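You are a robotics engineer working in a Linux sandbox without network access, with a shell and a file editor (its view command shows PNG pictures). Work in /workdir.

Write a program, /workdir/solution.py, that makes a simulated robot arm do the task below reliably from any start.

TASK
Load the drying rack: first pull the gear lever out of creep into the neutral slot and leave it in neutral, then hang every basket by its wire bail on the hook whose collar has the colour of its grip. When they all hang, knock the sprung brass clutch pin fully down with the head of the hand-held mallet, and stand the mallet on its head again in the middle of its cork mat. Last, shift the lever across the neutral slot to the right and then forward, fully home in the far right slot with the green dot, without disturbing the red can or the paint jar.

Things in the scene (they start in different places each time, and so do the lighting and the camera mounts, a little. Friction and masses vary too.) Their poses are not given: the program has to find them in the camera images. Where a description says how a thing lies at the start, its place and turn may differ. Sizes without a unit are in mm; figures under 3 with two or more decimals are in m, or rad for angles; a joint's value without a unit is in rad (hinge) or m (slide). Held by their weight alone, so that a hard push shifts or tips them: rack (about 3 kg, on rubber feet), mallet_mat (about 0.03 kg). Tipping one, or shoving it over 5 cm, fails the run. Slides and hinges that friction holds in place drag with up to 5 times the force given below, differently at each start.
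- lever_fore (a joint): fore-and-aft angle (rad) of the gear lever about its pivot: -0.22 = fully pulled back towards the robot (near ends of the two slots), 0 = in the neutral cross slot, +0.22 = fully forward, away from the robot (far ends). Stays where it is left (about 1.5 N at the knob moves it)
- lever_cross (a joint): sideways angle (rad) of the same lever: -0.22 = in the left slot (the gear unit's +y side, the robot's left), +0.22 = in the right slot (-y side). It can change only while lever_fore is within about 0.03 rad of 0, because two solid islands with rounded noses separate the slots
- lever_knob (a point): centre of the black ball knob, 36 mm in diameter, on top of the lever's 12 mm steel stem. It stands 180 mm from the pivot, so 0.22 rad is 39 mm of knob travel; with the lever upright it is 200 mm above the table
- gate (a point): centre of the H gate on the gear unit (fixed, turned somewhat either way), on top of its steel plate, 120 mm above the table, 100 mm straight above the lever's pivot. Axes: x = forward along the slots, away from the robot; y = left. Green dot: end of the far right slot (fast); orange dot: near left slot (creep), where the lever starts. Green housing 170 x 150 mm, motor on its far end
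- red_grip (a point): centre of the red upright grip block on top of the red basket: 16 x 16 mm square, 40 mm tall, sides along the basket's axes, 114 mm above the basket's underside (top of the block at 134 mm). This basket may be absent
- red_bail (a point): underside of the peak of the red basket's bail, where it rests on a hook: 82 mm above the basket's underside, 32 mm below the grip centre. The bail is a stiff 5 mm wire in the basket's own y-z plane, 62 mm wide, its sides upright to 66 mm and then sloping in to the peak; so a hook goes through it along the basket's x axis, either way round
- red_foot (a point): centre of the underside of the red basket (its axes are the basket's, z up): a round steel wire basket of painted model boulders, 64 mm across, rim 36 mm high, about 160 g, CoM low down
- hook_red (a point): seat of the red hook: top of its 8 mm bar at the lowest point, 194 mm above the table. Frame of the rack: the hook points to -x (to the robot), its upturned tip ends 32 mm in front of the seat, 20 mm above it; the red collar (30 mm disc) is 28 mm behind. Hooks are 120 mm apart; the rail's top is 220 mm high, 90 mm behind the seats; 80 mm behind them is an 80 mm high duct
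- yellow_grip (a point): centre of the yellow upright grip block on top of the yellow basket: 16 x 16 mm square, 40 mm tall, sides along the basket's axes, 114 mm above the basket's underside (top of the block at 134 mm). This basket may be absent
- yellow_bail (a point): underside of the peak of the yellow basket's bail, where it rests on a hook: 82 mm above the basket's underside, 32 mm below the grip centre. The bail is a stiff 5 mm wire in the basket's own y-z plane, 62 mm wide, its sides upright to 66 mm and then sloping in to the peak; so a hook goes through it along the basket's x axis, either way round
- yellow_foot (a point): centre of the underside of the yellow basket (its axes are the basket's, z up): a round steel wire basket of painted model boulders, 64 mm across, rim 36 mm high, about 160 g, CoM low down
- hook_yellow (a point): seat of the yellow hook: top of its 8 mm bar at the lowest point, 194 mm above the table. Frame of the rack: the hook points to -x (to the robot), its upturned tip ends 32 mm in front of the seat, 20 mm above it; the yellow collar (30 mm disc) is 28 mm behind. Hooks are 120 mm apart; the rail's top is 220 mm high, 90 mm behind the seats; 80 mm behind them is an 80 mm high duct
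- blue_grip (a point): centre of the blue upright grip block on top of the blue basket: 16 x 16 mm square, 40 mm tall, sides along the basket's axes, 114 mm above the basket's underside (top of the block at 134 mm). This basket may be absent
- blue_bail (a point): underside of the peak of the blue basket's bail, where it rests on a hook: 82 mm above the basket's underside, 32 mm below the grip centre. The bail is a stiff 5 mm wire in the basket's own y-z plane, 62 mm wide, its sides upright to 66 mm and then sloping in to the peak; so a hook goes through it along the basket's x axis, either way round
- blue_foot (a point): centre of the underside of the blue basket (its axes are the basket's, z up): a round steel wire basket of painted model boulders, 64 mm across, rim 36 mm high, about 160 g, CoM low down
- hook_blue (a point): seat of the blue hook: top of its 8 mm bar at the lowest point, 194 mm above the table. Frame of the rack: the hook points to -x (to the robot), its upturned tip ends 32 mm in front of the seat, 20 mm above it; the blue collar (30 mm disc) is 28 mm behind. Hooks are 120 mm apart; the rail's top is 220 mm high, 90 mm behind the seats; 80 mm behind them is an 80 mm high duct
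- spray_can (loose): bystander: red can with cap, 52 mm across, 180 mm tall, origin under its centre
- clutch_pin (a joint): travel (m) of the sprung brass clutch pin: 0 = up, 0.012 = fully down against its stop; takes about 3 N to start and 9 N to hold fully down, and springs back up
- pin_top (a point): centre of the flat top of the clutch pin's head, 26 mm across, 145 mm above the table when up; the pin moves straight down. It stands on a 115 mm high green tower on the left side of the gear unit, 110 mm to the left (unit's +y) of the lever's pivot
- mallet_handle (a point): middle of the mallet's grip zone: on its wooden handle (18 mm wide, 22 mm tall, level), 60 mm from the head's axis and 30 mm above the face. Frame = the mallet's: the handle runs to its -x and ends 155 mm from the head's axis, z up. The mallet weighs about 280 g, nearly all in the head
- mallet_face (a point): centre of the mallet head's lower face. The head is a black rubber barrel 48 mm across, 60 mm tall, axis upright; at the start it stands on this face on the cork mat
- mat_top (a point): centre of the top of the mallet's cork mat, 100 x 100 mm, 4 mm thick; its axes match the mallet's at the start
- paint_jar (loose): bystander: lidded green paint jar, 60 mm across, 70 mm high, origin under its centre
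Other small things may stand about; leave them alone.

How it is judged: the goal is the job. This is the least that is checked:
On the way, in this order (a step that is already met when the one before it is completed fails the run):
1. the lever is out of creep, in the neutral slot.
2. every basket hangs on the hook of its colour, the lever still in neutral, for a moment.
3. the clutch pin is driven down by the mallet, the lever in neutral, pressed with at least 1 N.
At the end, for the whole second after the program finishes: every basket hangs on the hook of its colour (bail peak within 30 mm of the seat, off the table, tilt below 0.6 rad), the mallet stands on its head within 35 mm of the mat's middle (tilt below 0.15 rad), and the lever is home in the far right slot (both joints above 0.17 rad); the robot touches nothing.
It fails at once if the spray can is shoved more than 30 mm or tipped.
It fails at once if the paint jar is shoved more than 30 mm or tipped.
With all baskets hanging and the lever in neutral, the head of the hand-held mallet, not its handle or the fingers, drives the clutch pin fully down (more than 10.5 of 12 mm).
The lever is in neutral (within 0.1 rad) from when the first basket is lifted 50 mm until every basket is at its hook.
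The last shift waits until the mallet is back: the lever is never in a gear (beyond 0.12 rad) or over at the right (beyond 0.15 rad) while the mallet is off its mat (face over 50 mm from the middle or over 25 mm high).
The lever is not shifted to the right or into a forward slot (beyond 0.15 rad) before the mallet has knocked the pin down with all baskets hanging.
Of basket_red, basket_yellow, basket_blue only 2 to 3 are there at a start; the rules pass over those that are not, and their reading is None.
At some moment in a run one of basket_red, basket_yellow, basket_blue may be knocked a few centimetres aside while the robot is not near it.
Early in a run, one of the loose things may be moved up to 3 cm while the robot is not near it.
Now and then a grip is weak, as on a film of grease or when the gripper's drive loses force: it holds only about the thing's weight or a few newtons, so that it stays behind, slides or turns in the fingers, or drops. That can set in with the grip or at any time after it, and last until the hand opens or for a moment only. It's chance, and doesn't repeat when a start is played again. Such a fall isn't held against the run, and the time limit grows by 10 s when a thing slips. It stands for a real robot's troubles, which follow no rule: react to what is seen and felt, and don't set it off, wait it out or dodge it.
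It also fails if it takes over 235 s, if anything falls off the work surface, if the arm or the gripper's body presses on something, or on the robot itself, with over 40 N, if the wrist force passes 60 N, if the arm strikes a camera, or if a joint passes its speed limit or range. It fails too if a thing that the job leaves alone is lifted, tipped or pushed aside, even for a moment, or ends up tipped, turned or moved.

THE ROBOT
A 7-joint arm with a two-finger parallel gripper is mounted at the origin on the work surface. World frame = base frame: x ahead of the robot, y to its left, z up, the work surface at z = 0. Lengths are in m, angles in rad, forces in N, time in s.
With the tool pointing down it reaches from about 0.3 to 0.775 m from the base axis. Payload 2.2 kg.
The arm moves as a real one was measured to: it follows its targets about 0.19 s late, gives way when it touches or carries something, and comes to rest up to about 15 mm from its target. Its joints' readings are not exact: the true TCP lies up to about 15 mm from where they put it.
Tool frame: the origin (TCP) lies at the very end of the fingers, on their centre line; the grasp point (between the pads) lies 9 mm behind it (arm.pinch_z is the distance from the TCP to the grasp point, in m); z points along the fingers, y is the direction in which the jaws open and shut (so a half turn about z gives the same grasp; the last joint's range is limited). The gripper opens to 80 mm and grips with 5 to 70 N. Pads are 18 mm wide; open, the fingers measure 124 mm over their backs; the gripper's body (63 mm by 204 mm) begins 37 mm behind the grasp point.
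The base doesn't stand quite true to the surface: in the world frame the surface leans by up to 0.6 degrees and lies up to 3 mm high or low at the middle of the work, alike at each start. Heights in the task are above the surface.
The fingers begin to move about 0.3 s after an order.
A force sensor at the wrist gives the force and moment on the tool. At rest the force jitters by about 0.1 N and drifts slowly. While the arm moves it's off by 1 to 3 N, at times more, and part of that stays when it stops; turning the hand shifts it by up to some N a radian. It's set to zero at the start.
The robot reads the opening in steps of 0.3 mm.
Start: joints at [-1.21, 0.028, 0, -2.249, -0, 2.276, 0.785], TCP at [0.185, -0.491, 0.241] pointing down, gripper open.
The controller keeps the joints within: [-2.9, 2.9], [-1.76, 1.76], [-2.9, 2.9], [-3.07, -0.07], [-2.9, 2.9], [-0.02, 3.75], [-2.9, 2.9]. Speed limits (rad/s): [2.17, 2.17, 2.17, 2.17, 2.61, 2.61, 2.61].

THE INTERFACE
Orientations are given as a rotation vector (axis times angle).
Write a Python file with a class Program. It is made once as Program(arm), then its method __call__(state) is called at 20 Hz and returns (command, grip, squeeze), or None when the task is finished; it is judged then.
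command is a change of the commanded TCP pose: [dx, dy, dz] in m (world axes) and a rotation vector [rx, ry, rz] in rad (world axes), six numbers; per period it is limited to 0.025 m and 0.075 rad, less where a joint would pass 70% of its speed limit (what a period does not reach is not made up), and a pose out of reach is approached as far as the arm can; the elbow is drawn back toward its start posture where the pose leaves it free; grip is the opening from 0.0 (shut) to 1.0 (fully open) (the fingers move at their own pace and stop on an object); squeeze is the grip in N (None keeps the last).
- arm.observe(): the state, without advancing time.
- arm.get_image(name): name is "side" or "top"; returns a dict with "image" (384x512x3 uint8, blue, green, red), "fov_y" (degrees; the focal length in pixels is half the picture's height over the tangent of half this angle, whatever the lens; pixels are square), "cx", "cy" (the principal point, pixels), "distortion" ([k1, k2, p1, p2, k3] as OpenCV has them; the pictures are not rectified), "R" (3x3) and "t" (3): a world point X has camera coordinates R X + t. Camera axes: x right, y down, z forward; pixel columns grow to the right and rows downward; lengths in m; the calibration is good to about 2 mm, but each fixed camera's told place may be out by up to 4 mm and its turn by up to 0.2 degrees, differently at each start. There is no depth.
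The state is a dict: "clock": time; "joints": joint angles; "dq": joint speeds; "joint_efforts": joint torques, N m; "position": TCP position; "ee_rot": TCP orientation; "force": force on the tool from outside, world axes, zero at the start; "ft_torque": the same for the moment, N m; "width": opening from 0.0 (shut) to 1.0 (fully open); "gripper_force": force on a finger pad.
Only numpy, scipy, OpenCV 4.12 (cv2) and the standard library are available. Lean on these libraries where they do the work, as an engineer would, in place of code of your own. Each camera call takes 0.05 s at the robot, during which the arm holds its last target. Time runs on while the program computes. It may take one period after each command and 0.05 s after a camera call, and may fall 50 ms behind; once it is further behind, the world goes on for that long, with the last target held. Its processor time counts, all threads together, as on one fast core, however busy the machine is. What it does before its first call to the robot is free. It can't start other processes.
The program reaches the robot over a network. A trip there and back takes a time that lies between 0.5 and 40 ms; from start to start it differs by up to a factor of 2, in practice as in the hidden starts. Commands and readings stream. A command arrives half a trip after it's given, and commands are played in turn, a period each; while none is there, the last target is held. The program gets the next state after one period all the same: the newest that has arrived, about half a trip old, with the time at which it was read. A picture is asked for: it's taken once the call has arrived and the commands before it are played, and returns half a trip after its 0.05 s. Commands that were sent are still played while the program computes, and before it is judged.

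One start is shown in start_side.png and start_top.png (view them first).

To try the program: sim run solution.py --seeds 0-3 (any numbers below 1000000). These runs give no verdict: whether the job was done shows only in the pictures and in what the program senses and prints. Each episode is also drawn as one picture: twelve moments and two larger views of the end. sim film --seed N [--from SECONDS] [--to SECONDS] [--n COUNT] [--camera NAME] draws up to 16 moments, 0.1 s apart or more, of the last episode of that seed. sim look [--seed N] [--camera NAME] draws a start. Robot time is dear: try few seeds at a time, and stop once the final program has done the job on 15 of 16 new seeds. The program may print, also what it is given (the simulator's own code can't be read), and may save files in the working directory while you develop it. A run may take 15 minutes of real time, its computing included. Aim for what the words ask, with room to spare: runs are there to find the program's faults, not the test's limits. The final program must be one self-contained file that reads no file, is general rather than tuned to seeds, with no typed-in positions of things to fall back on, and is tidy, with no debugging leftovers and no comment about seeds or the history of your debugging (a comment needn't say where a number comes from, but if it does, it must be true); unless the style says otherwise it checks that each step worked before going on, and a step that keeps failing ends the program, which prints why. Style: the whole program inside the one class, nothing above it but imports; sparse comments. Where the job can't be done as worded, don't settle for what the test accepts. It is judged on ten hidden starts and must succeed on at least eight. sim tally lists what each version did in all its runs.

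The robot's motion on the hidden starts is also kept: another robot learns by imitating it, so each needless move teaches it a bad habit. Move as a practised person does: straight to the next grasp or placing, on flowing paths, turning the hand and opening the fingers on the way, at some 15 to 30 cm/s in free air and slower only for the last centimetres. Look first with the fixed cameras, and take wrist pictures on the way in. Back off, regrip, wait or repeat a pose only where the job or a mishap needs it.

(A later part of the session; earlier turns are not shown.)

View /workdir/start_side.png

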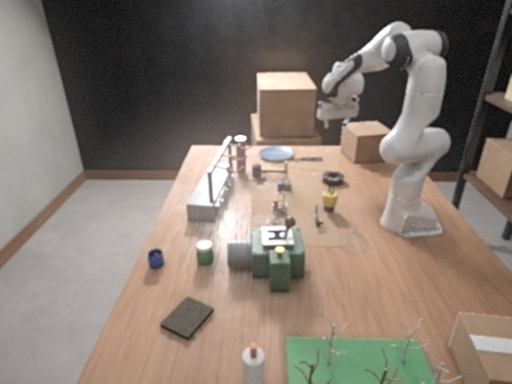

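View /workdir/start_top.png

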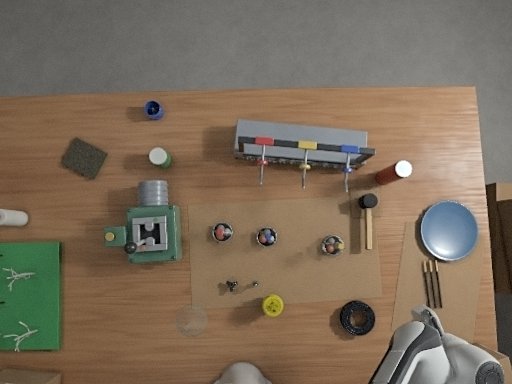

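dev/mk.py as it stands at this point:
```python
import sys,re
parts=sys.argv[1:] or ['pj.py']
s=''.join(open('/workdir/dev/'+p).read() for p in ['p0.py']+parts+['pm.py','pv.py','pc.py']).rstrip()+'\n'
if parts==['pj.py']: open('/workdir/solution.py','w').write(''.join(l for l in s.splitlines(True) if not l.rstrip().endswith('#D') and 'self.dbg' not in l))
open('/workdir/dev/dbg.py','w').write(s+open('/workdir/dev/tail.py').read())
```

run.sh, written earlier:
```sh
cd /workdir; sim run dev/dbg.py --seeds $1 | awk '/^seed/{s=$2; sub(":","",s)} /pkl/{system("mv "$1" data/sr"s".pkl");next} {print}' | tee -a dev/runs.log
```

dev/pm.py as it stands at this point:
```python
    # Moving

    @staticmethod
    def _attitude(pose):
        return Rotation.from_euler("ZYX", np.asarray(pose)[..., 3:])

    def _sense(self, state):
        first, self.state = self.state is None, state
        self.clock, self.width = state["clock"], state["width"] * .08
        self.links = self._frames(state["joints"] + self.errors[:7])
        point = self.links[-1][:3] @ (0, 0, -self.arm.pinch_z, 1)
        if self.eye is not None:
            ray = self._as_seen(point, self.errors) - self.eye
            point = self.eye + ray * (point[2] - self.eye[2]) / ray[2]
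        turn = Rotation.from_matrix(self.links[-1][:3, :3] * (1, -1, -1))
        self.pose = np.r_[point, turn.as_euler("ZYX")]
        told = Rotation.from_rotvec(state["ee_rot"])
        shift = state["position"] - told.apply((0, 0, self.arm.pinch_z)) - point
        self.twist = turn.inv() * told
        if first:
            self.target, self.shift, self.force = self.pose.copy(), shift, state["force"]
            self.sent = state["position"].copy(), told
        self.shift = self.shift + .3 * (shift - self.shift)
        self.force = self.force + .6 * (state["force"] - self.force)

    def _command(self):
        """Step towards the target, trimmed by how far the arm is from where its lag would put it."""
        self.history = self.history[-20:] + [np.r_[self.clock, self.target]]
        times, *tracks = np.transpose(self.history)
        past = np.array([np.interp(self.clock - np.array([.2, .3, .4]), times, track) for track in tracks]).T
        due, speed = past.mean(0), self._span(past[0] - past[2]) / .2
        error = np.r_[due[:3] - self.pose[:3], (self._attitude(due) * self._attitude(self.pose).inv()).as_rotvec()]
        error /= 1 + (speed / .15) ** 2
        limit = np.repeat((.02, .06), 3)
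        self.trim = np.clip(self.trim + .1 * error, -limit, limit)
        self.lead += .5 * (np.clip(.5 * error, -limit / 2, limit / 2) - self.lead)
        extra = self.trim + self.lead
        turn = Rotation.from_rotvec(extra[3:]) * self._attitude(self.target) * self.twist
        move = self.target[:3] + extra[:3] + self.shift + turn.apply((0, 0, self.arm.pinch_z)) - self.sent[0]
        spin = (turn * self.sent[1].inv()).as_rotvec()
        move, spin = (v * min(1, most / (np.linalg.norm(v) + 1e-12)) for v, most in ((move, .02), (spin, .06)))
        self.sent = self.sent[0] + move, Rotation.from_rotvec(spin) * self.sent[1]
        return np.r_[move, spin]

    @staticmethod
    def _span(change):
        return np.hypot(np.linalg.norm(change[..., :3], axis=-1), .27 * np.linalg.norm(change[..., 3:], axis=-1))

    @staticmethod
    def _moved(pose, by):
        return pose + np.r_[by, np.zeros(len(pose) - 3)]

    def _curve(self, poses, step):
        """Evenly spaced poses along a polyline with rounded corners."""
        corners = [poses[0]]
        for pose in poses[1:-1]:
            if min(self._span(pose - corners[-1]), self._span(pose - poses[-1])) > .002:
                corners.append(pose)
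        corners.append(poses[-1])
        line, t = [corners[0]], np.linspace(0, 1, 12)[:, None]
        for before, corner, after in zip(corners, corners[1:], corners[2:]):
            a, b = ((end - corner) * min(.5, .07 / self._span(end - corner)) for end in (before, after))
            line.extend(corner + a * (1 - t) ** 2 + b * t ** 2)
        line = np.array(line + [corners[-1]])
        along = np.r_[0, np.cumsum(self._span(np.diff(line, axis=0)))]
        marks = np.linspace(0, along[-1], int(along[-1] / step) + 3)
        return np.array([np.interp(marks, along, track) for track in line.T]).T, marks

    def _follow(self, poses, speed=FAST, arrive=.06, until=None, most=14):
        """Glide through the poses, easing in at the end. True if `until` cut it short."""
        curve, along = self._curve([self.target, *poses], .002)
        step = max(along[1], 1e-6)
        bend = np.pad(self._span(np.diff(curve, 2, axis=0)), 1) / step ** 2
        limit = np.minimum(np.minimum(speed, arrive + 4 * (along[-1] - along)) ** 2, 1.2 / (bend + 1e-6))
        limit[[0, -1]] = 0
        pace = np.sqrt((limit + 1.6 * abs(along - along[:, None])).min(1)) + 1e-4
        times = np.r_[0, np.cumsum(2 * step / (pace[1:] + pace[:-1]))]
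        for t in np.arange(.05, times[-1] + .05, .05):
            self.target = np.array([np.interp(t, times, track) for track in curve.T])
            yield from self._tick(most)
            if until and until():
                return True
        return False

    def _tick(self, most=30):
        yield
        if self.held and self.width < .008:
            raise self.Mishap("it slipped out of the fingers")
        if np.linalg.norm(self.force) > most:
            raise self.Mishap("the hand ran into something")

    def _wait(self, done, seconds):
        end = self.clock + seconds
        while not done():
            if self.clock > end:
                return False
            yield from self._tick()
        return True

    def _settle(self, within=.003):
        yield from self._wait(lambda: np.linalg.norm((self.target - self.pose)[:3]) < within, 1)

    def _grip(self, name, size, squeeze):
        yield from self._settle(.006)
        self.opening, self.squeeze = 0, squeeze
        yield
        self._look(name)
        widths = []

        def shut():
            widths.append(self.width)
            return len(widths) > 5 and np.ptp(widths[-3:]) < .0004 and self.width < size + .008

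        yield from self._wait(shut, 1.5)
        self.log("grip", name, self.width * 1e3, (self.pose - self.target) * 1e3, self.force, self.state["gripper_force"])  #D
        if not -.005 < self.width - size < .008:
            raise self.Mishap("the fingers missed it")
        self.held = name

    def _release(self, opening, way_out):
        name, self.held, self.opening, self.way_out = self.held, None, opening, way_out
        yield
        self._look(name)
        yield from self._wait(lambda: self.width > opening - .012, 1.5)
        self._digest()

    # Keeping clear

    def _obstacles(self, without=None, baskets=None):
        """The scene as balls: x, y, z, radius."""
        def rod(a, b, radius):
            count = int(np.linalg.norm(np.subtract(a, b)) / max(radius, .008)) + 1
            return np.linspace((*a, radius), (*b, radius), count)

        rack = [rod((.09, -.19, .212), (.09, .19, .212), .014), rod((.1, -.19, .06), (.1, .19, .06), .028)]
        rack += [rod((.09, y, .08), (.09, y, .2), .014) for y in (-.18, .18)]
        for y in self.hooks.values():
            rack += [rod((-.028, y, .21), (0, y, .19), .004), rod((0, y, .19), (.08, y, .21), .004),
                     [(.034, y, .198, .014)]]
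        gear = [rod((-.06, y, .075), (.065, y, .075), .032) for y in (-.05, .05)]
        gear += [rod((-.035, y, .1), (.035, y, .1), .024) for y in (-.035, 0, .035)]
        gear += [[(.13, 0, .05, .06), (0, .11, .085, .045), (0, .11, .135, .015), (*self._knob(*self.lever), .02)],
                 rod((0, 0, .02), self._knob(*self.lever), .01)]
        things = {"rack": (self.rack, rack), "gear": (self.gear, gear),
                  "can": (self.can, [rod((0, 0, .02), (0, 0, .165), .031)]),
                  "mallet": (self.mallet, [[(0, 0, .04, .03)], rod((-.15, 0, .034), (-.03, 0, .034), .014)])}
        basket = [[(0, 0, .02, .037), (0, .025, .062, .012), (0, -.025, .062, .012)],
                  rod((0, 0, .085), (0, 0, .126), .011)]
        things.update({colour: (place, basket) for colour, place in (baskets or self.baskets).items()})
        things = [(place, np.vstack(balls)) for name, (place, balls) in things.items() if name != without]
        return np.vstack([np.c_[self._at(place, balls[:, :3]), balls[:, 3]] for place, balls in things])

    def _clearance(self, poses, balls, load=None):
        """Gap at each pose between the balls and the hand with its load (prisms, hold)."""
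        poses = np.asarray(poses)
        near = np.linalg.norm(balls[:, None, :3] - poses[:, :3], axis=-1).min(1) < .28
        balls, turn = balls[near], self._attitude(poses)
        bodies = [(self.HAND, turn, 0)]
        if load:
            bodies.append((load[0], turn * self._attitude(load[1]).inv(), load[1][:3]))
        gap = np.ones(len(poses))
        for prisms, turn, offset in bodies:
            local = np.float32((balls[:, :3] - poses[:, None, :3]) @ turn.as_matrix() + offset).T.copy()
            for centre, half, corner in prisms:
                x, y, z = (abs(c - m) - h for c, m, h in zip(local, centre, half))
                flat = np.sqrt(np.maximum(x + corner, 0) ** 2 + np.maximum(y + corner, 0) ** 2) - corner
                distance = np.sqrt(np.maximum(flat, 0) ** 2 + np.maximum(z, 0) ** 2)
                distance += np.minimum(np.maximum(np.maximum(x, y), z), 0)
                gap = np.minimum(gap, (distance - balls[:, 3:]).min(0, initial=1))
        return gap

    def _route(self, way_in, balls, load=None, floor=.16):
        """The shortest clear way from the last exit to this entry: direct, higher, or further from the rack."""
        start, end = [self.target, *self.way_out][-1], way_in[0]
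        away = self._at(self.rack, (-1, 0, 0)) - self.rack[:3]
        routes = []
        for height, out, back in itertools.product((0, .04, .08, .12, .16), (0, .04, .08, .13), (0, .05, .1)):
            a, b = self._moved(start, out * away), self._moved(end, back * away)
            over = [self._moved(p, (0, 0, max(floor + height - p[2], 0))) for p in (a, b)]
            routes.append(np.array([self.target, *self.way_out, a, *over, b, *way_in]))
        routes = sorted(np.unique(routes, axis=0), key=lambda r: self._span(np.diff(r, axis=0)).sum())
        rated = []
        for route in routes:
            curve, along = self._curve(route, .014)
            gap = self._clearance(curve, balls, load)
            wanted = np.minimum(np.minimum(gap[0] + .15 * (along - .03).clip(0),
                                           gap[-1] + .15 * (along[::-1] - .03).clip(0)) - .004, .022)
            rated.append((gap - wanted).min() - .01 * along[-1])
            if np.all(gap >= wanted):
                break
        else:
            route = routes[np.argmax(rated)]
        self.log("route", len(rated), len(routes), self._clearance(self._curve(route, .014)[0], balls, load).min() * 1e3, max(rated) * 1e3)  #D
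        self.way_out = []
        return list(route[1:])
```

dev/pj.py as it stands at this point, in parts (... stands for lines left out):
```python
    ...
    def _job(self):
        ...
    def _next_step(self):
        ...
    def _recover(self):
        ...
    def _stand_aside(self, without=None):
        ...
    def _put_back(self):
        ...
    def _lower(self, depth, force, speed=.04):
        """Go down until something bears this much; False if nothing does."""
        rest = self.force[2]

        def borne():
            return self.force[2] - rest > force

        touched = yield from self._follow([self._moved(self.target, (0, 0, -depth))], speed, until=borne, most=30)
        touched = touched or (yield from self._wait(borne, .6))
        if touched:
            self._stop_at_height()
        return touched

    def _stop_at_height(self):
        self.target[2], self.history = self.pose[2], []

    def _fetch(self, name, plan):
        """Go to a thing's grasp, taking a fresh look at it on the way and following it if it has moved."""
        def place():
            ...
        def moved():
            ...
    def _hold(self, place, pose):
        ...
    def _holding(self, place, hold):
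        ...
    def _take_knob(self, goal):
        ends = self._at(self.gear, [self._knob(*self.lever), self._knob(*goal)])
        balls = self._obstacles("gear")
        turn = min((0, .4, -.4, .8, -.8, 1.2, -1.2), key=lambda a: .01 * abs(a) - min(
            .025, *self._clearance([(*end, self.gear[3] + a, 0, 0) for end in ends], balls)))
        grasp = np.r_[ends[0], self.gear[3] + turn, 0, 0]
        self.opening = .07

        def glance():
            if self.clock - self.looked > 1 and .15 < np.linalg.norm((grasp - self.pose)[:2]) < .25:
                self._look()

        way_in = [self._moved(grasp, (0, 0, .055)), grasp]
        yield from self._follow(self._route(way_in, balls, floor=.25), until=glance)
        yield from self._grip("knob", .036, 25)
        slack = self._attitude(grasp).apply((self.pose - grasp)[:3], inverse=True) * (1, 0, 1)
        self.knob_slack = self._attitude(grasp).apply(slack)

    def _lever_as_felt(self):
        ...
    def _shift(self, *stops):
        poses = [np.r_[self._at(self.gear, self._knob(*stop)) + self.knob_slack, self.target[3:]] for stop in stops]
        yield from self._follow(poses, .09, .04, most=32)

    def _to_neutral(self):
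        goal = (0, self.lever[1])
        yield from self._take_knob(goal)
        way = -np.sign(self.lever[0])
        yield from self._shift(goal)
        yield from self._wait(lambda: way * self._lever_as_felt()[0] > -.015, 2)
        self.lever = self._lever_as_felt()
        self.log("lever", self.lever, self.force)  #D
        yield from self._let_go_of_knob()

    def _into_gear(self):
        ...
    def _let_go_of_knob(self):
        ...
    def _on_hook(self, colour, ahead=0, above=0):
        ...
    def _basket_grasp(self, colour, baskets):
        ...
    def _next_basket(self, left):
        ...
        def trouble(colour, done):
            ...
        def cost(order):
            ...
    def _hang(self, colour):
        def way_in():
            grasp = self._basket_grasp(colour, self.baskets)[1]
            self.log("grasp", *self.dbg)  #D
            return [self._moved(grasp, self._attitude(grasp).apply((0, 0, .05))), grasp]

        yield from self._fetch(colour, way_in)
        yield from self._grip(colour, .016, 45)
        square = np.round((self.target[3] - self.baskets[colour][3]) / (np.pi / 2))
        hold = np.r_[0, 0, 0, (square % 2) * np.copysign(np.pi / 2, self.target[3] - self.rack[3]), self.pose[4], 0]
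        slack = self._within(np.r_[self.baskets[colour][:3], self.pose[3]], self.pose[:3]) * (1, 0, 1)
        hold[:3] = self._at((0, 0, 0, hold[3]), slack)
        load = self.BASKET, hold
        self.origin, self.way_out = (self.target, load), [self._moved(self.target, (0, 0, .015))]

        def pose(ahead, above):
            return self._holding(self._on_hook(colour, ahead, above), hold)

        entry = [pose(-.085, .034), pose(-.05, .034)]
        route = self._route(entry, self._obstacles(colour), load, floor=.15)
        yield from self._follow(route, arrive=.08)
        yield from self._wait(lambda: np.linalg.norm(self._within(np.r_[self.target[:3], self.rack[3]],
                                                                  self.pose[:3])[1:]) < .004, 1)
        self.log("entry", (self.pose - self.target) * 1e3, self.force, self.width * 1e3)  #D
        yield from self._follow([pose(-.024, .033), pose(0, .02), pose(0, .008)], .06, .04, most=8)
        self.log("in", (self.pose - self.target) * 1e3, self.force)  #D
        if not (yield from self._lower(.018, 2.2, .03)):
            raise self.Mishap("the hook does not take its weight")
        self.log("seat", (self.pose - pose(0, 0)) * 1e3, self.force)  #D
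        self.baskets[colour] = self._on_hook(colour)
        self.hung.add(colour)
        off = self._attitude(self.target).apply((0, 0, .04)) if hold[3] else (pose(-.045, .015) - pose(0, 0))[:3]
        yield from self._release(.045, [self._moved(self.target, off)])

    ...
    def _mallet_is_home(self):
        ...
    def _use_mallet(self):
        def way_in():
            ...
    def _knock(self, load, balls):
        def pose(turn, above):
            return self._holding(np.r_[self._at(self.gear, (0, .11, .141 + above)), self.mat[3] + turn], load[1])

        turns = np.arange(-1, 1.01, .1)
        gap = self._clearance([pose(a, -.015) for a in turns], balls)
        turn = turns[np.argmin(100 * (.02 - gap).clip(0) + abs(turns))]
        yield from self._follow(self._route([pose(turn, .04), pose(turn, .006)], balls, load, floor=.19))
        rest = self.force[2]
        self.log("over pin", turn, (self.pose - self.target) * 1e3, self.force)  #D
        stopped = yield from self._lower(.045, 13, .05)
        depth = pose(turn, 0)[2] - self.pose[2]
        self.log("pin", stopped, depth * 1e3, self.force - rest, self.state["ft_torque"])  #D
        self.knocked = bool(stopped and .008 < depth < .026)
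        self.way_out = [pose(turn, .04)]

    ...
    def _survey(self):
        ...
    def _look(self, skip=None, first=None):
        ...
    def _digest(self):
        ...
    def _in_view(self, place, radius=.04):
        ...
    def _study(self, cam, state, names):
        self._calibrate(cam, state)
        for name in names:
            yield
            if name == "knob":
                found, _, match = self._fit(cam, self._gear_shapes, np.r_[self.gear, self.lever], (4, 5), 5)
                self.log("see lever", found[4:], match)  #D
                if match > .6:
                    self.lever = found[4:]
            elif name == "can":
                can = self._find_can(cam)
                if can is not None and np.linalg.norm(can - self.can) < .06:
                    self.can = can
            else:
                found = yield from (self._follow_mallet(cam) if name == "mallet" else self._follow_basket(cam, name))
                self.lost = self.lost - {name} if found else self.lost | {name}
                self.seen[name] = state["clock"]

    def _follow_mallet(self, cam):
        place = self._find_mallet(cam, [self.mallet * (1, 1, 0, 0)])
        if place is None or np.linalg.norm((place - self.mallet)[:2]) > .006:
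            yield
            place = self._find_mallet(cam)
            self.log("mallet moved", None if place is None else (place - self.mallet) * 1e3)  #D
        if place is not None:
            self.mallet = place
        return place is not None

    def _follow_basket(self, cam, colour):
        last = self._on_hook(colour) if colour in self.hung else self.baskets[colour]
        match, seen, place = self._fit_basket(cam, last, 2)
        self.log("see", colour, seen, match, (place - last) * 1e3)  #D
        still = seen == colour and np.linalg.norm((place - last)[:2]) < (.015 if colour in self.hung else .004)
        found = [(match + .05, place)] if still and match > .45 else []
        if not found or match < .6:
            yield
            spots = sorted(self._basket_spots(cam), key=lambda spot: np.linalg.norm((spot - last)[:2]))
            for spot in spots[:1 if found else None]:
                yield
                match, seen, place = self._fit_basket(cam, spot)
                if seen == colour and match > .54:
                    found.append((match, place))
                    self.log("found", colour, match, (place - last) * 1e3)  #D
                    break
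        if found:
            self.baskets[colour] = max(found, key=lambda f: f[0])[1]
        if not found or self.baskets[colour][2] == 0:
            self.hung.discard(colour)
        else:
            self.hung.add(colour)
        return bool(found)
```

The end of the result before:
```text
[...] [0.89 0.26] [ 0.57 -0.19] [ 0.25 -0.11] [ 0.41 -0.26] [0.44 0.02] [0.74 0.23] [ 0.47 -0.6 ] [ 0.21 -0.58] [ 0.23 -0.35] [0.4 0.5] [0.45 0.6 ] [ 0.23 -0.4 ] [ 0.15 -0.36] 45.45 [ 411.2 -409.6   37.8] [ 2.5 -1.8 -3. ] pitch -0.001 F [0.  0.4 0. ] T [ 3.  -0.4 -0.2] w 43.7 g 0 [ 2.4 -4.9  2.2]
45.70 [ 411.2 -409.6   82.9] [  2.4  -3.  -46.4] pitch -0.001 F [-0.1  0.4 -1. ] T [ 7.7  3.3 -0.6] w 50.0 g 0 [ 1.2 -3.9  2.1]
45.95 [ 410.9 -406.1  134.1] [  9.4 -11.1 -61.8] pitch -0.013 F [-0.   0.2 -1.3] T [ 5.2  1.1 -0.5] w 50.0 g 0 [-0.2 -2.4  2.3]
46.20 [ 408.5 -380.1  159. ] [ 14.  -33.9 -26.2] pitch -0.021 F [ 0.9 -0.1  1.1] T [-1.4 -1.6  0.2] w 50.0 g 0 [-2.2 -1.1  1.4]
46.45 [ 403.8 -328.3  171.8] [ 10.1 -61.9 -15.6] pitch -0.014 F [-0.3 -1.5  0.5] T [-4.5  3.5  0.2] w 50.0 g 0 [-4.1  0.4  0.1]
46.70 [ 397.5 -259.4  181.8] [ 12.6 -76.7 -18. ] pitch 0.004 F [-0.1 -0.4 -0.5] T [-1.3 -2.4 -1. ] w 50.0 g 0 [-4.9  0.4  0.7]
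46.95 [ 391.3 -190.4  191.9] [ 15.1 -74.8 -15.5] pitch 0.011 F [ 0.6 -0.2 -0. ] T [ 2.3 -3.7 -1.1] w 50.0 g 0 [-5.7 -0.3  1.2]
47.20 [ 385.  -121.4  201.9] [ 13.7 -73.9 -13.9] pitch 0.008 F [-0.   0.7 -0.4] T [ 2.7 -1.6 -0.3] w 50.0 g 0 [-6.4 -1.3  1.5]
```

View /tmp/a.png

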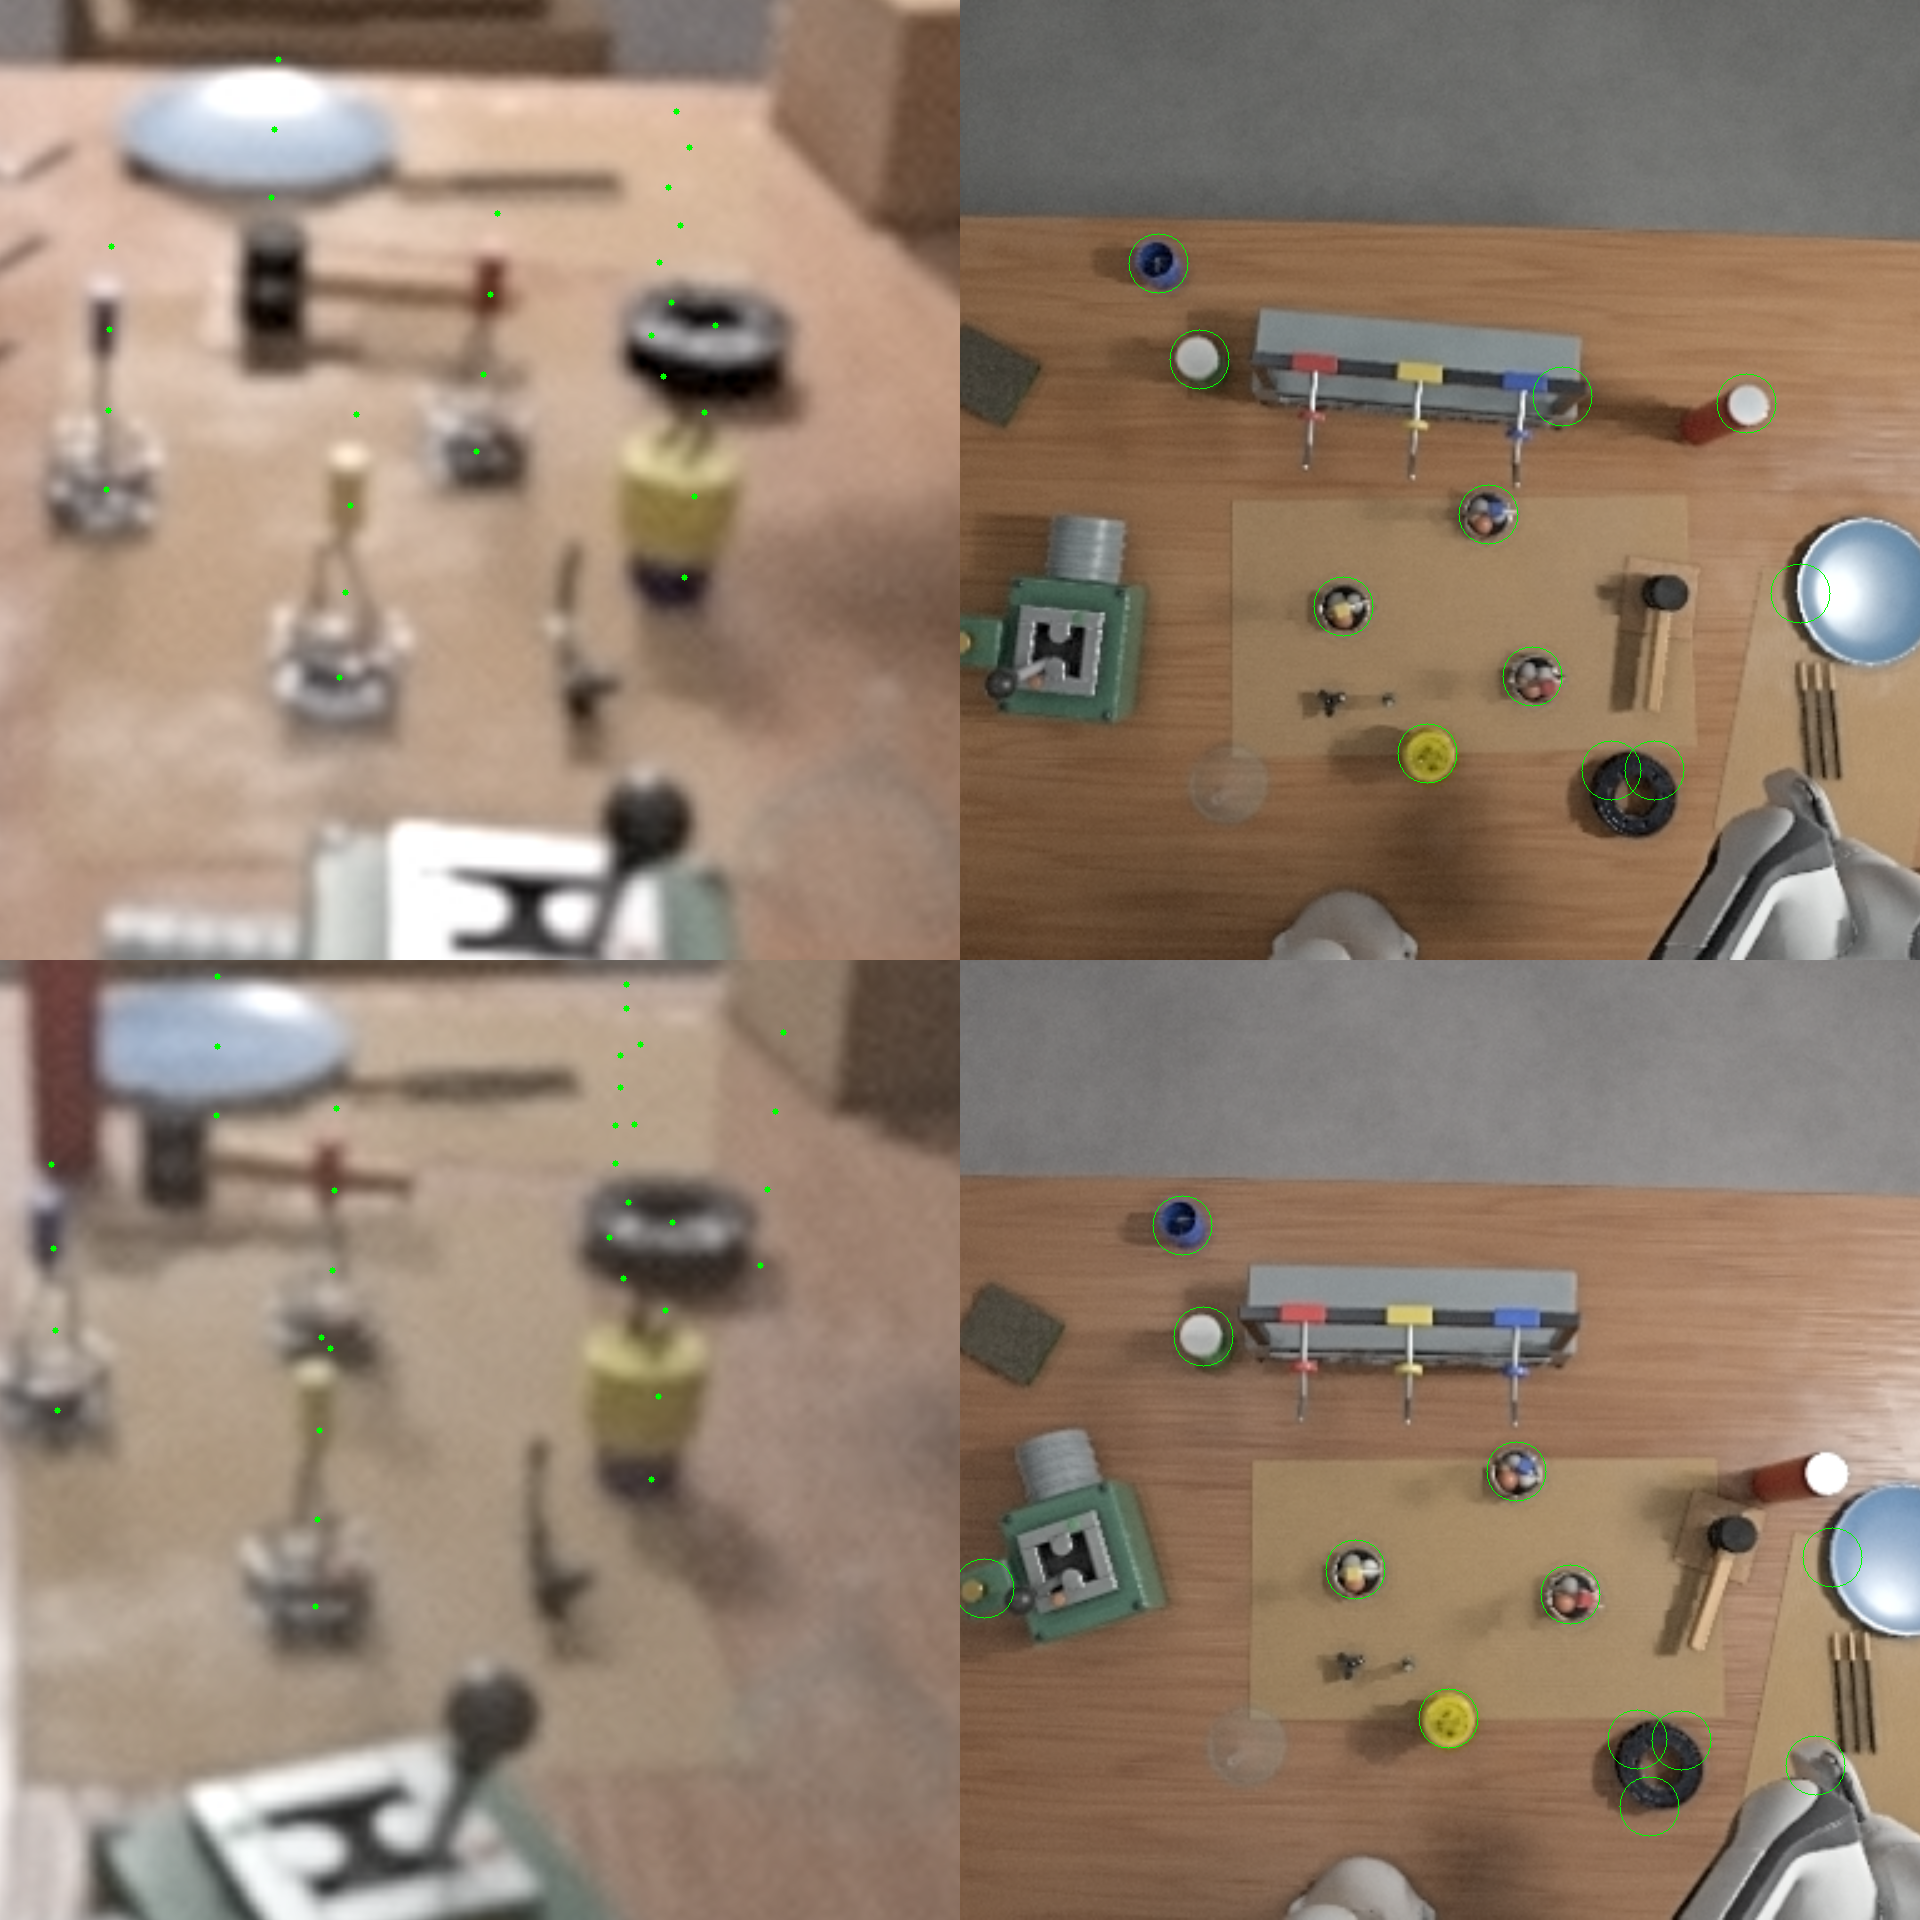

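```bash
cd /workdir/dev; export OMP_NUM_THREADS=1; cat > ed.py <<'E'
class F:
    def __init__(s,n): s.n=n;s.t=open(n).read()
    def r(s,a,b):
        assert a in s.t,a
        s.t=s.t.replace(a,b);open(s.n,'w').write(s.t)
    def fn(s,name,new):
        import re
        a=s.t.index("    def %s("%name);m=re.search(r"\n(    def |    @|    # )",s.t[a:]);b=a+m.start()+1 if m else len(s.t)
        s.t=s.t[:a]+(new.strip('\n')+'\n\n' if new else '')+s.t[b:];open(s.n,'w').write(s.t)
J,M,V,H,C=map(F,['pj.py','pm.py','pv.py','p0.py','pc.py'])
E
python3 - <<'E'
from ed import *
M.fn('_route','''
    def _route(self, way_in, balls, load=None, floor=.16):
        """A short, clear way from the last exit to this entry; either end may swing higher or off the rack."""
        ends = [self.target, *self.way_out][-1], way_in[0]
        away = self._at((0, 0, 0, self.rack[3]), (-1, 0, 0))
        swings = list(itertools.product(((0, 0), (.04, .04), (.04, 0), (.08, .05), (.08, 0), (.12, .02)),
                                        (0, .04, .08, .12, .17)))

        def build(choice):
            out, back = (self._moved(end, off * away + (0, 0, rise)) for end, ((off, rise), _) in zip(ends, choice))
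            over = [self._moved(p, (0, 0, max(floor + more - p[2], 0))) for p, (_, more) in zip((out, back), choice)]
            route = np.array([self.target, *self.way_out, out, *over, back, *way_in])
            return self._span(np.diff(route, axis=0)).sum() + sum(c[0][0] for c in choice), choice, route

        def crowding(route):
            curve, along = self._curve(route, .016)
            gap = self._clearance(curve, balls, load)
            wanted = np.minimum(gap[0] + .15 * (along - .03).clip(0), gap[-1] + .15 * (along[::-1] - .03).clip(0))
            return 20 * (np.minimum(wanted - .004, .024) - gap).clip(0).sum()

        length, choice, route = build([swings[0]] * 2)
        cost = length + crowding(route)
        tried = {route.tobytes()}
        for end in (0, 1, 0):
            for length, other, way in sorted((build([*choice[:end], s, *choice[end + 1:]]) for s in swings),
                                             key=lambda option: option[0]):
                if length < cost and way.tobytes() not in tried:
                    tried.add(way.tobytes())
                    if (total := length + crowding(way)) < cost:
                        cost, choice, route = total, other, way
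        self.log("route", len(tried), choice, self._clearance(self._curve(route, .014)[0], balls, load).min() * 1e3, crowding(route) * 50)  #D
        self.way_out = []
        return list(route[1:])
''')
M.r(".07 / self._span",".09 / self._span")
M.r("speed=FAST, arrive=.06, until=None, most=14):","speed=FAST, creep=0, until=None, most=14):")
M.r("easing in at the end. True","easing in before the last `creep` metres. True")
M.r("np.minimum(speed, arrive + 4 * (along[-1] - along))","np.minimum(speed, .06 + 4 * (along[::-1] - creep).clip(0))")
M.r("yield from self._tick(most)","yield from self._tick(most if t > .6 else 36)")
M.r("def _tick(self, most=30)","def _tick(self, most=36)")
M.r("        error /= 1 +","        if self.held == \"knob\":\n            error[2] = .001 * (self.force[2] - self.unloaded[2])\n        error /= 1 +")
M.r("np.repeat((.02, .06), 3)","np.repeat((.03, .06), 3)")
M.r("        self.opening, self.squeeze = 0, squeeze\n","        self.opening, self.squeeze, self.unloaded = 0, squeeze, self.force\n")
M.r("            return len(widths) > 5 and np.ptp(widths[-3:]) < .0004 and self.width < size + .008","            return len(widths) > 5 and np.ptp(widths[-2:]) < .0004 and self.width < size + .008")
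J.r("self._follow(poses, .09, .04, most=32)","self._follow(poses, .09, most=32)")
J.r('self._grip("knob", .036, 25)','self._grip("knob", .036, 20)')
J.r('''        goal = (0, self.lever[1])
        yield from self._take_knob(goal)
        way = -np.sign(self.lever[0])
''','''        way = -np.sign(self.lever[0])
        goal = (.025 * way, self.lever[1])
        yield from self._take_knob(goal)
''')
J.r("[0] > -.015, 2)","[0] > .005, 2)")
J.r('''        entry = [pose(-.085, .034), pose(-.05, .034)]
        route = self._route(entry, self._obstacles(colour), load, floor=.15)
        yield from self._follow(route, arrive=.08)
        yield from self._wait(lambda: np.linalg.norm(self._within(np.r_[self.target[:3], self.rack[3]],
                                                                  self.pose[:3])[1:]) < .004, 1)
        self.log("entry", (self.pose - self.target) * 1e3, self.force, self.width * 1e3)  #D
        yield from self._follow([pose(-.024, .033), pose(0, .02), pose(0, .008)], .06, .04, most=8)
''','''        route = self._route([pose(-.085, .034), pose(-.05, .034)], self._obstacles(colour), load, floor=.22)
        yield from self._follow([*route, pose(-.024, .033), pose(0, .02), pose(0, .006)], creep=.07, most=9)
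''')
J.r("self._lower(.018, 2.2, .03)","self._lower(.016, 2.2, .03)")
J.r("stopped = yield from self._lower(.045, 13, .05)","stopped = yield from self._lower(.05, 12, .05, pose(turn, -.024)[2])")
J.fn('_lower','''
    def _lower(self, depth, force, speed=.04, bottom=0):
        """Go down until something pushes back this hard; False if nothing does."""
        rest = self.force[2]

        def stop():
            return self.force[2] - rest > force or self.pose[2] < bottom

        if not (yield from self._follow([self._moved(self.target, (0, 0, -depth))], speed, until=stop, most=36)):
            yield from self._wait(stop, .6)
        self.target[2], self.history = self.pose[2], []
        return self.force[2] - rest > force
''')
J.fn('_stop_at_height','')
J.r('''                found, _, match = self._fit(cam, self._gear_shapes, np.r_[self.gear, self.lever], (4, 5), 5)
                self.log("see lever", found[4:], match)  #D
                if match > .6:
                    self.lever = found[4:]
''','''                yield from self._follow_lever(cam)
''')
J.r("    def _follow_mallet(",'''    def _follow_lever(self, cam):
        for guess in (self.lever, *itertools.product((0, -.1, -.2, .1, .2), (-.2, .2)), (0, -.07), (0, .07)):
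            ball = self._at(self.gear, [self._knob(*guess) + self._grid(*[(-.009, 0, .009)] * 2, (0,))])
            if np.percentile(self._sample(cam, ball)[..., 1], 60) < 100:
                found, colours, _ = self._fit(cam, self._gear_shapes, np.r_[self.gear, guess], (4, 5), 5)
                self.log("see lever", guess, found[4:], colours[-1], colours[-2])  #D
                if colours[-1].max() < 100 and colours[-1, 1] < colours[-1, 2] + 10 and colours[-2, 2] > colours[-1, 2]:
                    self.lever = found[4:]
                    return
                yield

    def _follow_mallet(''')
J.fn('_follow_basket','''
    def _follow_basket(self, cam, colour):
        hung = colour in self.hung
        last = self._on_hook(colour) if hung else self.baskets[colour]
        match, seen, place = self._fit_basket(cam, last, 2)
        self.log("see", colour, seen, match, (place - last) * 1e3)  #D
        there = np.linalg.norm((place - last)[:2]) < (.025 if hung else .004)
        there &= match > .3 if hung else match > .45 and seen == colour
        if not there or match < .6:
            yield
            spots = sorted(self._basket_spots(cam), key=lambda spot: np.linalg.norm((spot - last)[:2]))
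            for spot in spots[:1 if there else None]:
                yield
                better, seen, elsewhere = self._fit_basket(cam, spot)
                if seen == colour and better > max(.54, there * (match + .15)):
                    there, place = True, elsewhere
                    self.log("found", colour, better, (place - last) * 1e3)  #D
                    break
        if there:
            self.baskets[colour] = place
        if there and place[2] > 0:
            self.hung.add(colour)
        else:
            self.hung.discard(colour)
        return there
''')
E
cat > flt.sh <<'E'
grep -vE " cal | see (red red|blue blue|yellow yellow) 0\.[6-9]|route 1 .* 0.0$|printed:| in \[" | awk '/see lever/{n++; if(n%6!=2) next} {print}'
E
python3 mk.py; time bash run.sh 9,11,40,21 | bash flt.sh
```

```text
seed 9: ran (61.89 s, 1.58 s of it while the program computed)
  peaks (forces smoothed over 0.04 s; joint_speed as a share of its limit): {'wrist_N': 20.56, 'joint_speed': 0.7}
    0.00 scene [-0.22 -0.21] {'red': array([ 0.  , -0.04]), 'blue': array([-0.08,  0.18])}
    0.00 STEP shifting to neutral
    5.89 grip knob 34.95 [ 2.05  0.62 -2.39 -8.43  0.2  -9.05] [ 0.42  0.26 -2.87] 20.0
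    6.94 lever [ 0.01 -0.21] [-6.66 -1.04  0.44]
    7.47 STEP hanging the red basket
    7.47 grasp 9.07 0.0 0.9 -0.15
    7.47 route 27 [((0.08, 0), 0), ((0.04, 0), 0)] -0.03 0.0
    10.15 see lever [ 0.01 -0.21] [-0.01 -0.2 ] [53.45 57.12 55.19] [169.66 170.43 170.22]
    13.51 grip red 0.5 [ 1.01 25.94 24.14 -0.7  84.71 -0.28] [-3.92  0.38 19.6 ] 8.19
    hanging the red basket: the fingers missed it
    14.29 route 3 [((0, 0), 0.08), ((0, 0), 0)] -8.16 0.0
    16.94 found red 0.65 [ 0.2   5.19  0.   -5.1 ]
    16.94 STEP hanging the red basket
    16.94 grasp 9.19 0.0 0.9 -0.15
    16.94 route 13 [((0.08, 0), 0), ((0, 0), 0)] 9.0 1.83
    20.45 see lever [-0.01 -0.2 ] [-0.01 -0.2 ] [54.8  58.68 57.  ] [171.88 173.02 172.7 ]
    21.78 grip red 15.84 [ 1.09  0.45 -1.2   7.01 -0.47  2.96] [-0.78  0.37 -0.18] 44.75
    21.78 route 15 [((0.08, 0), 0), ((0, 0), 0)] 2.68 2.01
    25.53 seat [ 0.34 -0.05  1.4   2.09 -1.24  0.17] [-1.62 -0.03  1.66]
    26.12 STEP hanging the blue basket
    26.12 grasp 27.0 -1.57 0.0 0.0
    26.12 route 2 [((0, 0), 0.12), ((0, 0), 0)] 9.0 0.0
    29.44 grip blue 15.59 [ 2.84 -0.85 -0.48 -8.12  4.95  7.55] [ 0.2  -0.27 -0.59] 44.71
    29.44 route 6 [((0.04, 0.04), 0.04), ((0, 0), 0)] 10.21 0.0
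    33.69 seat [ 0.78 -0.28  2.07  0.12  1.79  4.41] [-0.8  -0.15  2.33]
    34.27 STEP using the mallet
    34.27 grasp [28.77 46.45 61.04 43.76 61.15 75.71 58.75 75.84 90.45]
    34.27 route 14 [((0.12, 0.02), 0), ((0, 0), 0)] 6.0 0.0
    37.45 mallet moved None
    37.50 replan mallet [0. 0. 0. 0.]
    using the mallet: it is not where it was
    37.55 see blue blue 0.37 [  -1.16   -1.4     0.   3133.28]
    37.55 see blue blue 0.23 [   0.      0.      0.   3141.59]
    37.55 mallet moved None
    37.55 see lever [-0.01 -0.2 ] [-0.01 -0.2 ] [57.28 61.62 59.99] [177.67 178.66 178.56]
    40.55 see blue blue 0.43 [   3.51    1.87    0.   3146.78]
    40.55 STEP hanging the blue basket
    hanging the blue basket: it is not where it was
    41.98 STEP using the mallet
    41.98 grasp [29.35 47.03 61.61 44.34 61.72 76.28 59.33 76.42 91.03]
    45.39 mallet moved None
    45.44 replan mallet [-0.2  -0.14  0.    0.  ]
    using the mallet: it is not where it was
    48.32 see lever [-0.01 -0.2 ] [-0.01 -0.2 ] [44.32 47.76 46.28] [157.18 158.22 158.3 ]
    48.32 STEP using the mallet
    48.32 grasp [31.03 48.68 63.26 46.03 63.38 77.95 61.02 78.08 92.71]
    51.48 mallet moved None
    51.52 replan mallet [-0.11 -0.55  0.    0.  ]
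    using the mallet: it is not where it was
    54.41 STEP using the mallet
    54.41 grasp [30.26 47.91 62.49 45.24 62.61 77.17 60.24 77.3  91.92]
    57.51 mallet moved None
    57.56 replan mallet [-0.01  0.35  0.   11.11]
    using the mallet: it is not where it was
    57.61 see lever [-0.01 -0.2 ] [-0.01 -0.2 ] [56.96 61.07 59.61] [179.17 180.3  180.08]
    60.44 STEP using the mallet
    Stopped: using the mallet failed 4 times
seed 11: ran (47.0 s, 3.12 s of it while the program computed)
  peaks (forces smoothed over 0.04 s; joint_speed as a share of its limit): {'wrist_N': 29.77, 'joint_speed': 0.7}
    0.00 scene [-0.18 -0.21] {'yellow': array([-0.05,  0.06]), 'blue': array([-0.11,  0.13])}
    0.00 STEP shifting to neutral
    5.17 grip knob 34.95 [ 2.79 -1.5  -1.72 -3.09 -2.58 -6.35] [-0.47 -0.49  0.75] 20.0
    6.17 lever [ 0.01 -0.21] [-5.77  2.51  0.11]
    6.70 STEP hanging the blue basket
    6.70 grasp 32.97 0.0 0.0 0.0
    9.85 grip blue 15.59 [-1.44  1.12  0.86  1.72  1.82  0.43] [-0.19  0.62  2.02] 44.78
    9.85 route 3 [((0.04, 0.04), 0), ((0, 0), 0)] 10.21 0.0
    13.65 seat [ 1.27 -0.81  1.95 -0.16  7.22 -0.44] [-1.37  0.71  2.32]
    14.22 STEP hanging the yellow basket
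    14.22 grasp 20.94 0.0 0.9 0.0
    14.22 route 4 [((0.04, 0.04), 0), ((0, 0), 0)] 9.0 0.0
    14.90 see lever [-0.   -0.22] [-0.01 -0.22] [44.66 48.61 47.39] [60.98 63.5  65.4 ]
    16.90 mallet moved [0.76 1.14 0.   8.89]
    18.38 mallet moved None
    18.88 grip yellow 14.58 [   0.32  -12.56   24.03 -135.48  138.1    40.35] [-0.2   0.6   0.81] 44.74
    18.88 route 16 [((0.08, 0), 0), ((0, 0), 0)] 10.21 1.3
    hanging the yellow basket: the hook does not take its weight
    23.57 route 27 [((0.04, 0), 0), ((0, 0), 0)] -4.72 9.65
    26.40 see blue blue 0.59 [ 0.85  0.17  0.   52.66]
    26.60 mallet moved None
    26.85 route 2 [((0, 0), 0.04), ((0, 0), 0)] 8.09 0.0
    29.25 see yellow blue 0.19 [   0.      0.      0.   3141.59]
    29.25 found yellow 0.82 [  24.9    -0.43    0.   -152.83]
    29.25 see blue blue 0.59 [ 1.57 -0.41  0.   32.52]
    29.25 mallet moved None
    29.25 STEP hanging the yellow basket
    29.25 grasp 11.36 0.0 0.9 0.0
    29.25 route 14 [((0.12, 0.02), 0), ((0, 0), 0)] 9.0 1.39
    31.19 mallet moved None
    hanging the yellow basket: the hand ran into something
    32.32 mallet moved [-257.79  191.51    0.    517.78]
    32.37 see lever [-0.01 -0.22] [-0.01 -0.22] [60.45 64.94 62.35] [106.17 108.19 108.09]
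    32.37 mallet moved None
    35.12 see blue yellow 0.23 [   0.      0.      0.   3141.59]
    35.12 mallet moved [ 257.39 -192.49    0.   -527.78]
    35.12 STEP hanging the yellow basket
    35.12 grasp 10.72 0.0 0.9 0.0
    35.12 route 13 [((0, 0), 0), ((0, 0), 0.04)] 9.0 0.0
    36.30 see blue yellow 0.28 [   0.      0.      0.   3141.59]
    36.40 found blue 0.61 [  -1.87   12.63 -112.   6387.35]
    hanging the yellow basket: the hand ran into something
    40.05 see blue blue 0.07 [0. 0. 0. 0.]
    40.05 mallet moved None
    40.05 STEP hanging the blue basket
    hanging the blue basket: it is not where it was
    40.48 see blue blue 0.1 [0. 0. 0. 0.]
    41.82 see blue blue 0.17 [0. 0. 0. 0.]
    41.82 mallet moved None
    41.82 STEP hanging the blue basket
    hanging the blue basket: it is not where it was
    42.25 see blue blue 0.21 [0. 0. 0. 0.]
    42.25 mallet moved None
    43.57 see blue blue 0.08 [0. 0. 0. 0.]
    43.57 mallet moved None
    43.57 STEP hanging the blue basket
    hanging the blue basket: it is not where it was
    44.01 see blue red 0.06 [   0.      0.      0.   3141.59]
    45.28 see blue blue 0.17 [0. 0. 0. 0.]
    45.28 mallet moved None
    45.28 see lever [-0.01 -0.22] [-0.01 -0.22] [56.93 61.32 58.62] [101.17 102.96 103.19]
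    45.28 STEP hanging the blue basket
    Stopped: hanging the blue basket failed 4 times
seed 40: ran (27.37 s, 2.45 s of it while the program computed)
  peaks (forces smoothed over 0.04 s; joint_speed as a share of its limit): {'wrist_N': 7.44, 'joint_speed': 0.71}
    0.00 scene [-0.18 -0.19] {'red': array([-0.15, -0.28]), 'yellow': array([-0.03,  0.05]), 'blue': array([-0.09, -0.42])}
    0.00 STEP shifting to neutral
    5.55 grip knob 34.95 [ 2.36  1.59 -1.79 -0.68 -0.16 -2.38] [-0.75 -0.15  1.78] 20.0
    6.50 lever [ 0.01 -0.2 ] [-5.33  1.4   0.44]
    7.03 STEP hanging the yellow basket
    7.03 grasp 18.83 0.0 0.9 0.0
    7.03 route 7 [((0.04, 0.04), 0.17), ((0, 0), 0)] -0.16 0.0
    12.17 grip yellow 15.09 [ -0.14  10.25  18.12 -39.41 115.43  44.63] [-0.46 -0.48 -0.53] 44.84
    12.17 route 19 [((0.08, 0), 0), ((0, 0), 0)] 10.21 1.94
    hanging the yellow basket: the hook does not take its weight
    16.77 route 41 [((0.04, 0), 0), ((0, 0), 0)] -6.69 12.68
    21.35 see yellow yellow 0.1 [   0.      0.      0.   3141.59]
    21.35 STEP hanging the yellow basket
    hanging the yellow basket: it is not where it was
    21.74 see yellow yellow 0.1 [   0.      0.      0.   3141.59]
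    22.78 see yellow yellow 0.1 [   0.      0.      0.   3141.59]
    22.78 STEP hanging the yellow basket
    hanging the yellow basket: it is not where it was
    23.22 see yellow yellow 0.09 [   0.      0.      0.   3141.59]
    24.23 see yellow yellow 0.1 [   0.      0.      0.   3141.59]
    24.23 see lever [-0.01 -0.18] [-0.01 -0.18] [55.36 59.29 58.48] [159.74 160.64 161.19]
    24.23 STEP hanging the yellow basket
    hanging the yellow basket: it is not where it was
    24.65 see yellow yellow 0.09 [   0.      0.      0.   3141.59]
    25.66 see yellow yellow 0.11 [   0.      0.      0.   3141.59]
    25.66 STEP hanging the yellow basket
    Stopped: hanging the yellow basket failed 4 times
seed 21: ran (43.78 s, 1.57 s of it while the program computed)
  peaks (forces smoothed over 0.04 s; joint_speed as a share of its limit): {'wrist_N': 6.54, 'joint_speed': 0.71}
    0.00 scene [-0.17 -0.2 ] {'red': array([-0.03,  0.18]), 'blue': array([-0.03, -0.02])}
    0.00 STEP shifting to neutral
    5.69 grip knob 34.95 [  4.27  -0.34  -2.22 -11.82  -0.81  -7.63] [0.08 0.09 0.25] 20.0
    6.64 lever [ 0.01 -0.2 ] [-2.91  3.04 -0.54]
    7.17 STEP hanging the red basket
    7.17 grasp 26.47 0.0 0.75 0.0
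    7.17 route 1 [((0, 0), 0), ((0, 0), 0)] -0.07 0.23
    11.43 grip red 15.59 [ 0.32 12.45  8.13  0.45 85.08 -2.07] [ 0.14  0.2  -0.13] 45.0
    11.43 route 3 [((0.04, 0.04), 0), ((0, 0), 0)] 10.21 0.0
    14.38 seat [  4.22  13.68   8.41  13.55  57.56 -30.37] [ 1.89 -2.33  3.79]
    14.71 see lever [-0.   -0.19] [-0.   -0.19] [51.51 55.87 55.56] [143.54 143.8  143.31]
    14.96 STEP hanging the blue basket
    14.96 grasp 23.38 0.0 0.9 0.0
    14.96 route 3 [((0.04, 0), 0), ((0, 0), 0)] 9.0 0.0
    19.16 grip blue 0.5 [ -0.57 118.14  93.47 -93.3  186.69  -7.15] [0.16 0.07 0.19] 0.0
    hanging the blue basket: the fingers missed it
    20.99 STEP hanging the blue basket
    20.99 grasp 23.29 0.0 0.9 0.0
    20.99 route 2 [((0, 0), 0.12), ((0, 0), 0)] 9.0 0.0
    22.52 see lever [-0.   -0.19] [-0.   -0.19] [52.57 56.76 56.62] [147.24 147.55 147.23]
    25.49 grip blue 0.5 [ -0.25 135.89 102.53 -14.91  81.76   4.86] [0.06 0.04 0.01] 0.0
    hanging the blue basket: the fingers missed it
    27.32 STEP hanging the blue basket
    27.32 grasp 23.1 0.0 0.9 0.0
    27.32 route 1 [((0, 0), 0), ((0, 0), 0)] 9.0 0.22
    30.93 see lever [-0.   -0.19] [-0.   -0.19] [52.9  57.   57.25] [148.81 149.35 148.93]
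    31.58 grip blue 0.5 [  0.07 143.32 104.91  -1.33  47.12   4.07] [ 0.28 -0.    0.15] 0.0
    hanging the blue basket: the fingers missed it
    33.41 STEP hanging the blue basket
    33.41 grasp 23.12 0.0 0.9 0.0
    33.41 route 1 [((0, 0), 0), ((0, 0), 0)] 9.0 0.21
    37.65 grip blue 0.5 [  0.23 148.23 107.84  -0.22  27.61   2.94] [0.16 0.15 0.32] 0.0
    hanging the blue basket: the fingers missed it
    39.48 see red red 0.3 [0. 0. 0. 0.]
    39.48 see lever [-0.   -0.19] [-0.   -0.19] [53.32 57.23 57.06] [147.04 147.35 146.87]
    39.48 STEP hanging the red basket
    hanging the red basket: it is not where it was
    39.85 see red red 0.14 [   0.      0.      0.   3141.59]
    40.88 see red red 0.11 [   0.      0.      0.   3141.59]
    40.88 STEP hanging the red basket
    hanging the red basket: it is not where it was
    41.27 see red red 0.5 [  3.12   0.69   0.   -31.65]
    42.29 see red red 0.42 [ 1.14  1.41  0.   95.62]
    42.29 STEP hanging the blue basket
    Stopped: hanging the blue basket failed 4 times
seed 9 drawn, picture: /workdir/pics/film_66_9.png
seed 11 drawn, picture: /workdir/pics/film_66_11.png
seed 21 drawn, picture: /workdir/pics/film_66_21.png
seed 40 drawn, picture: /workdir/pics/film_66_40.png
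4 run

real	1m9.524s
user	0m0.041s
sys	0m0.027s
```

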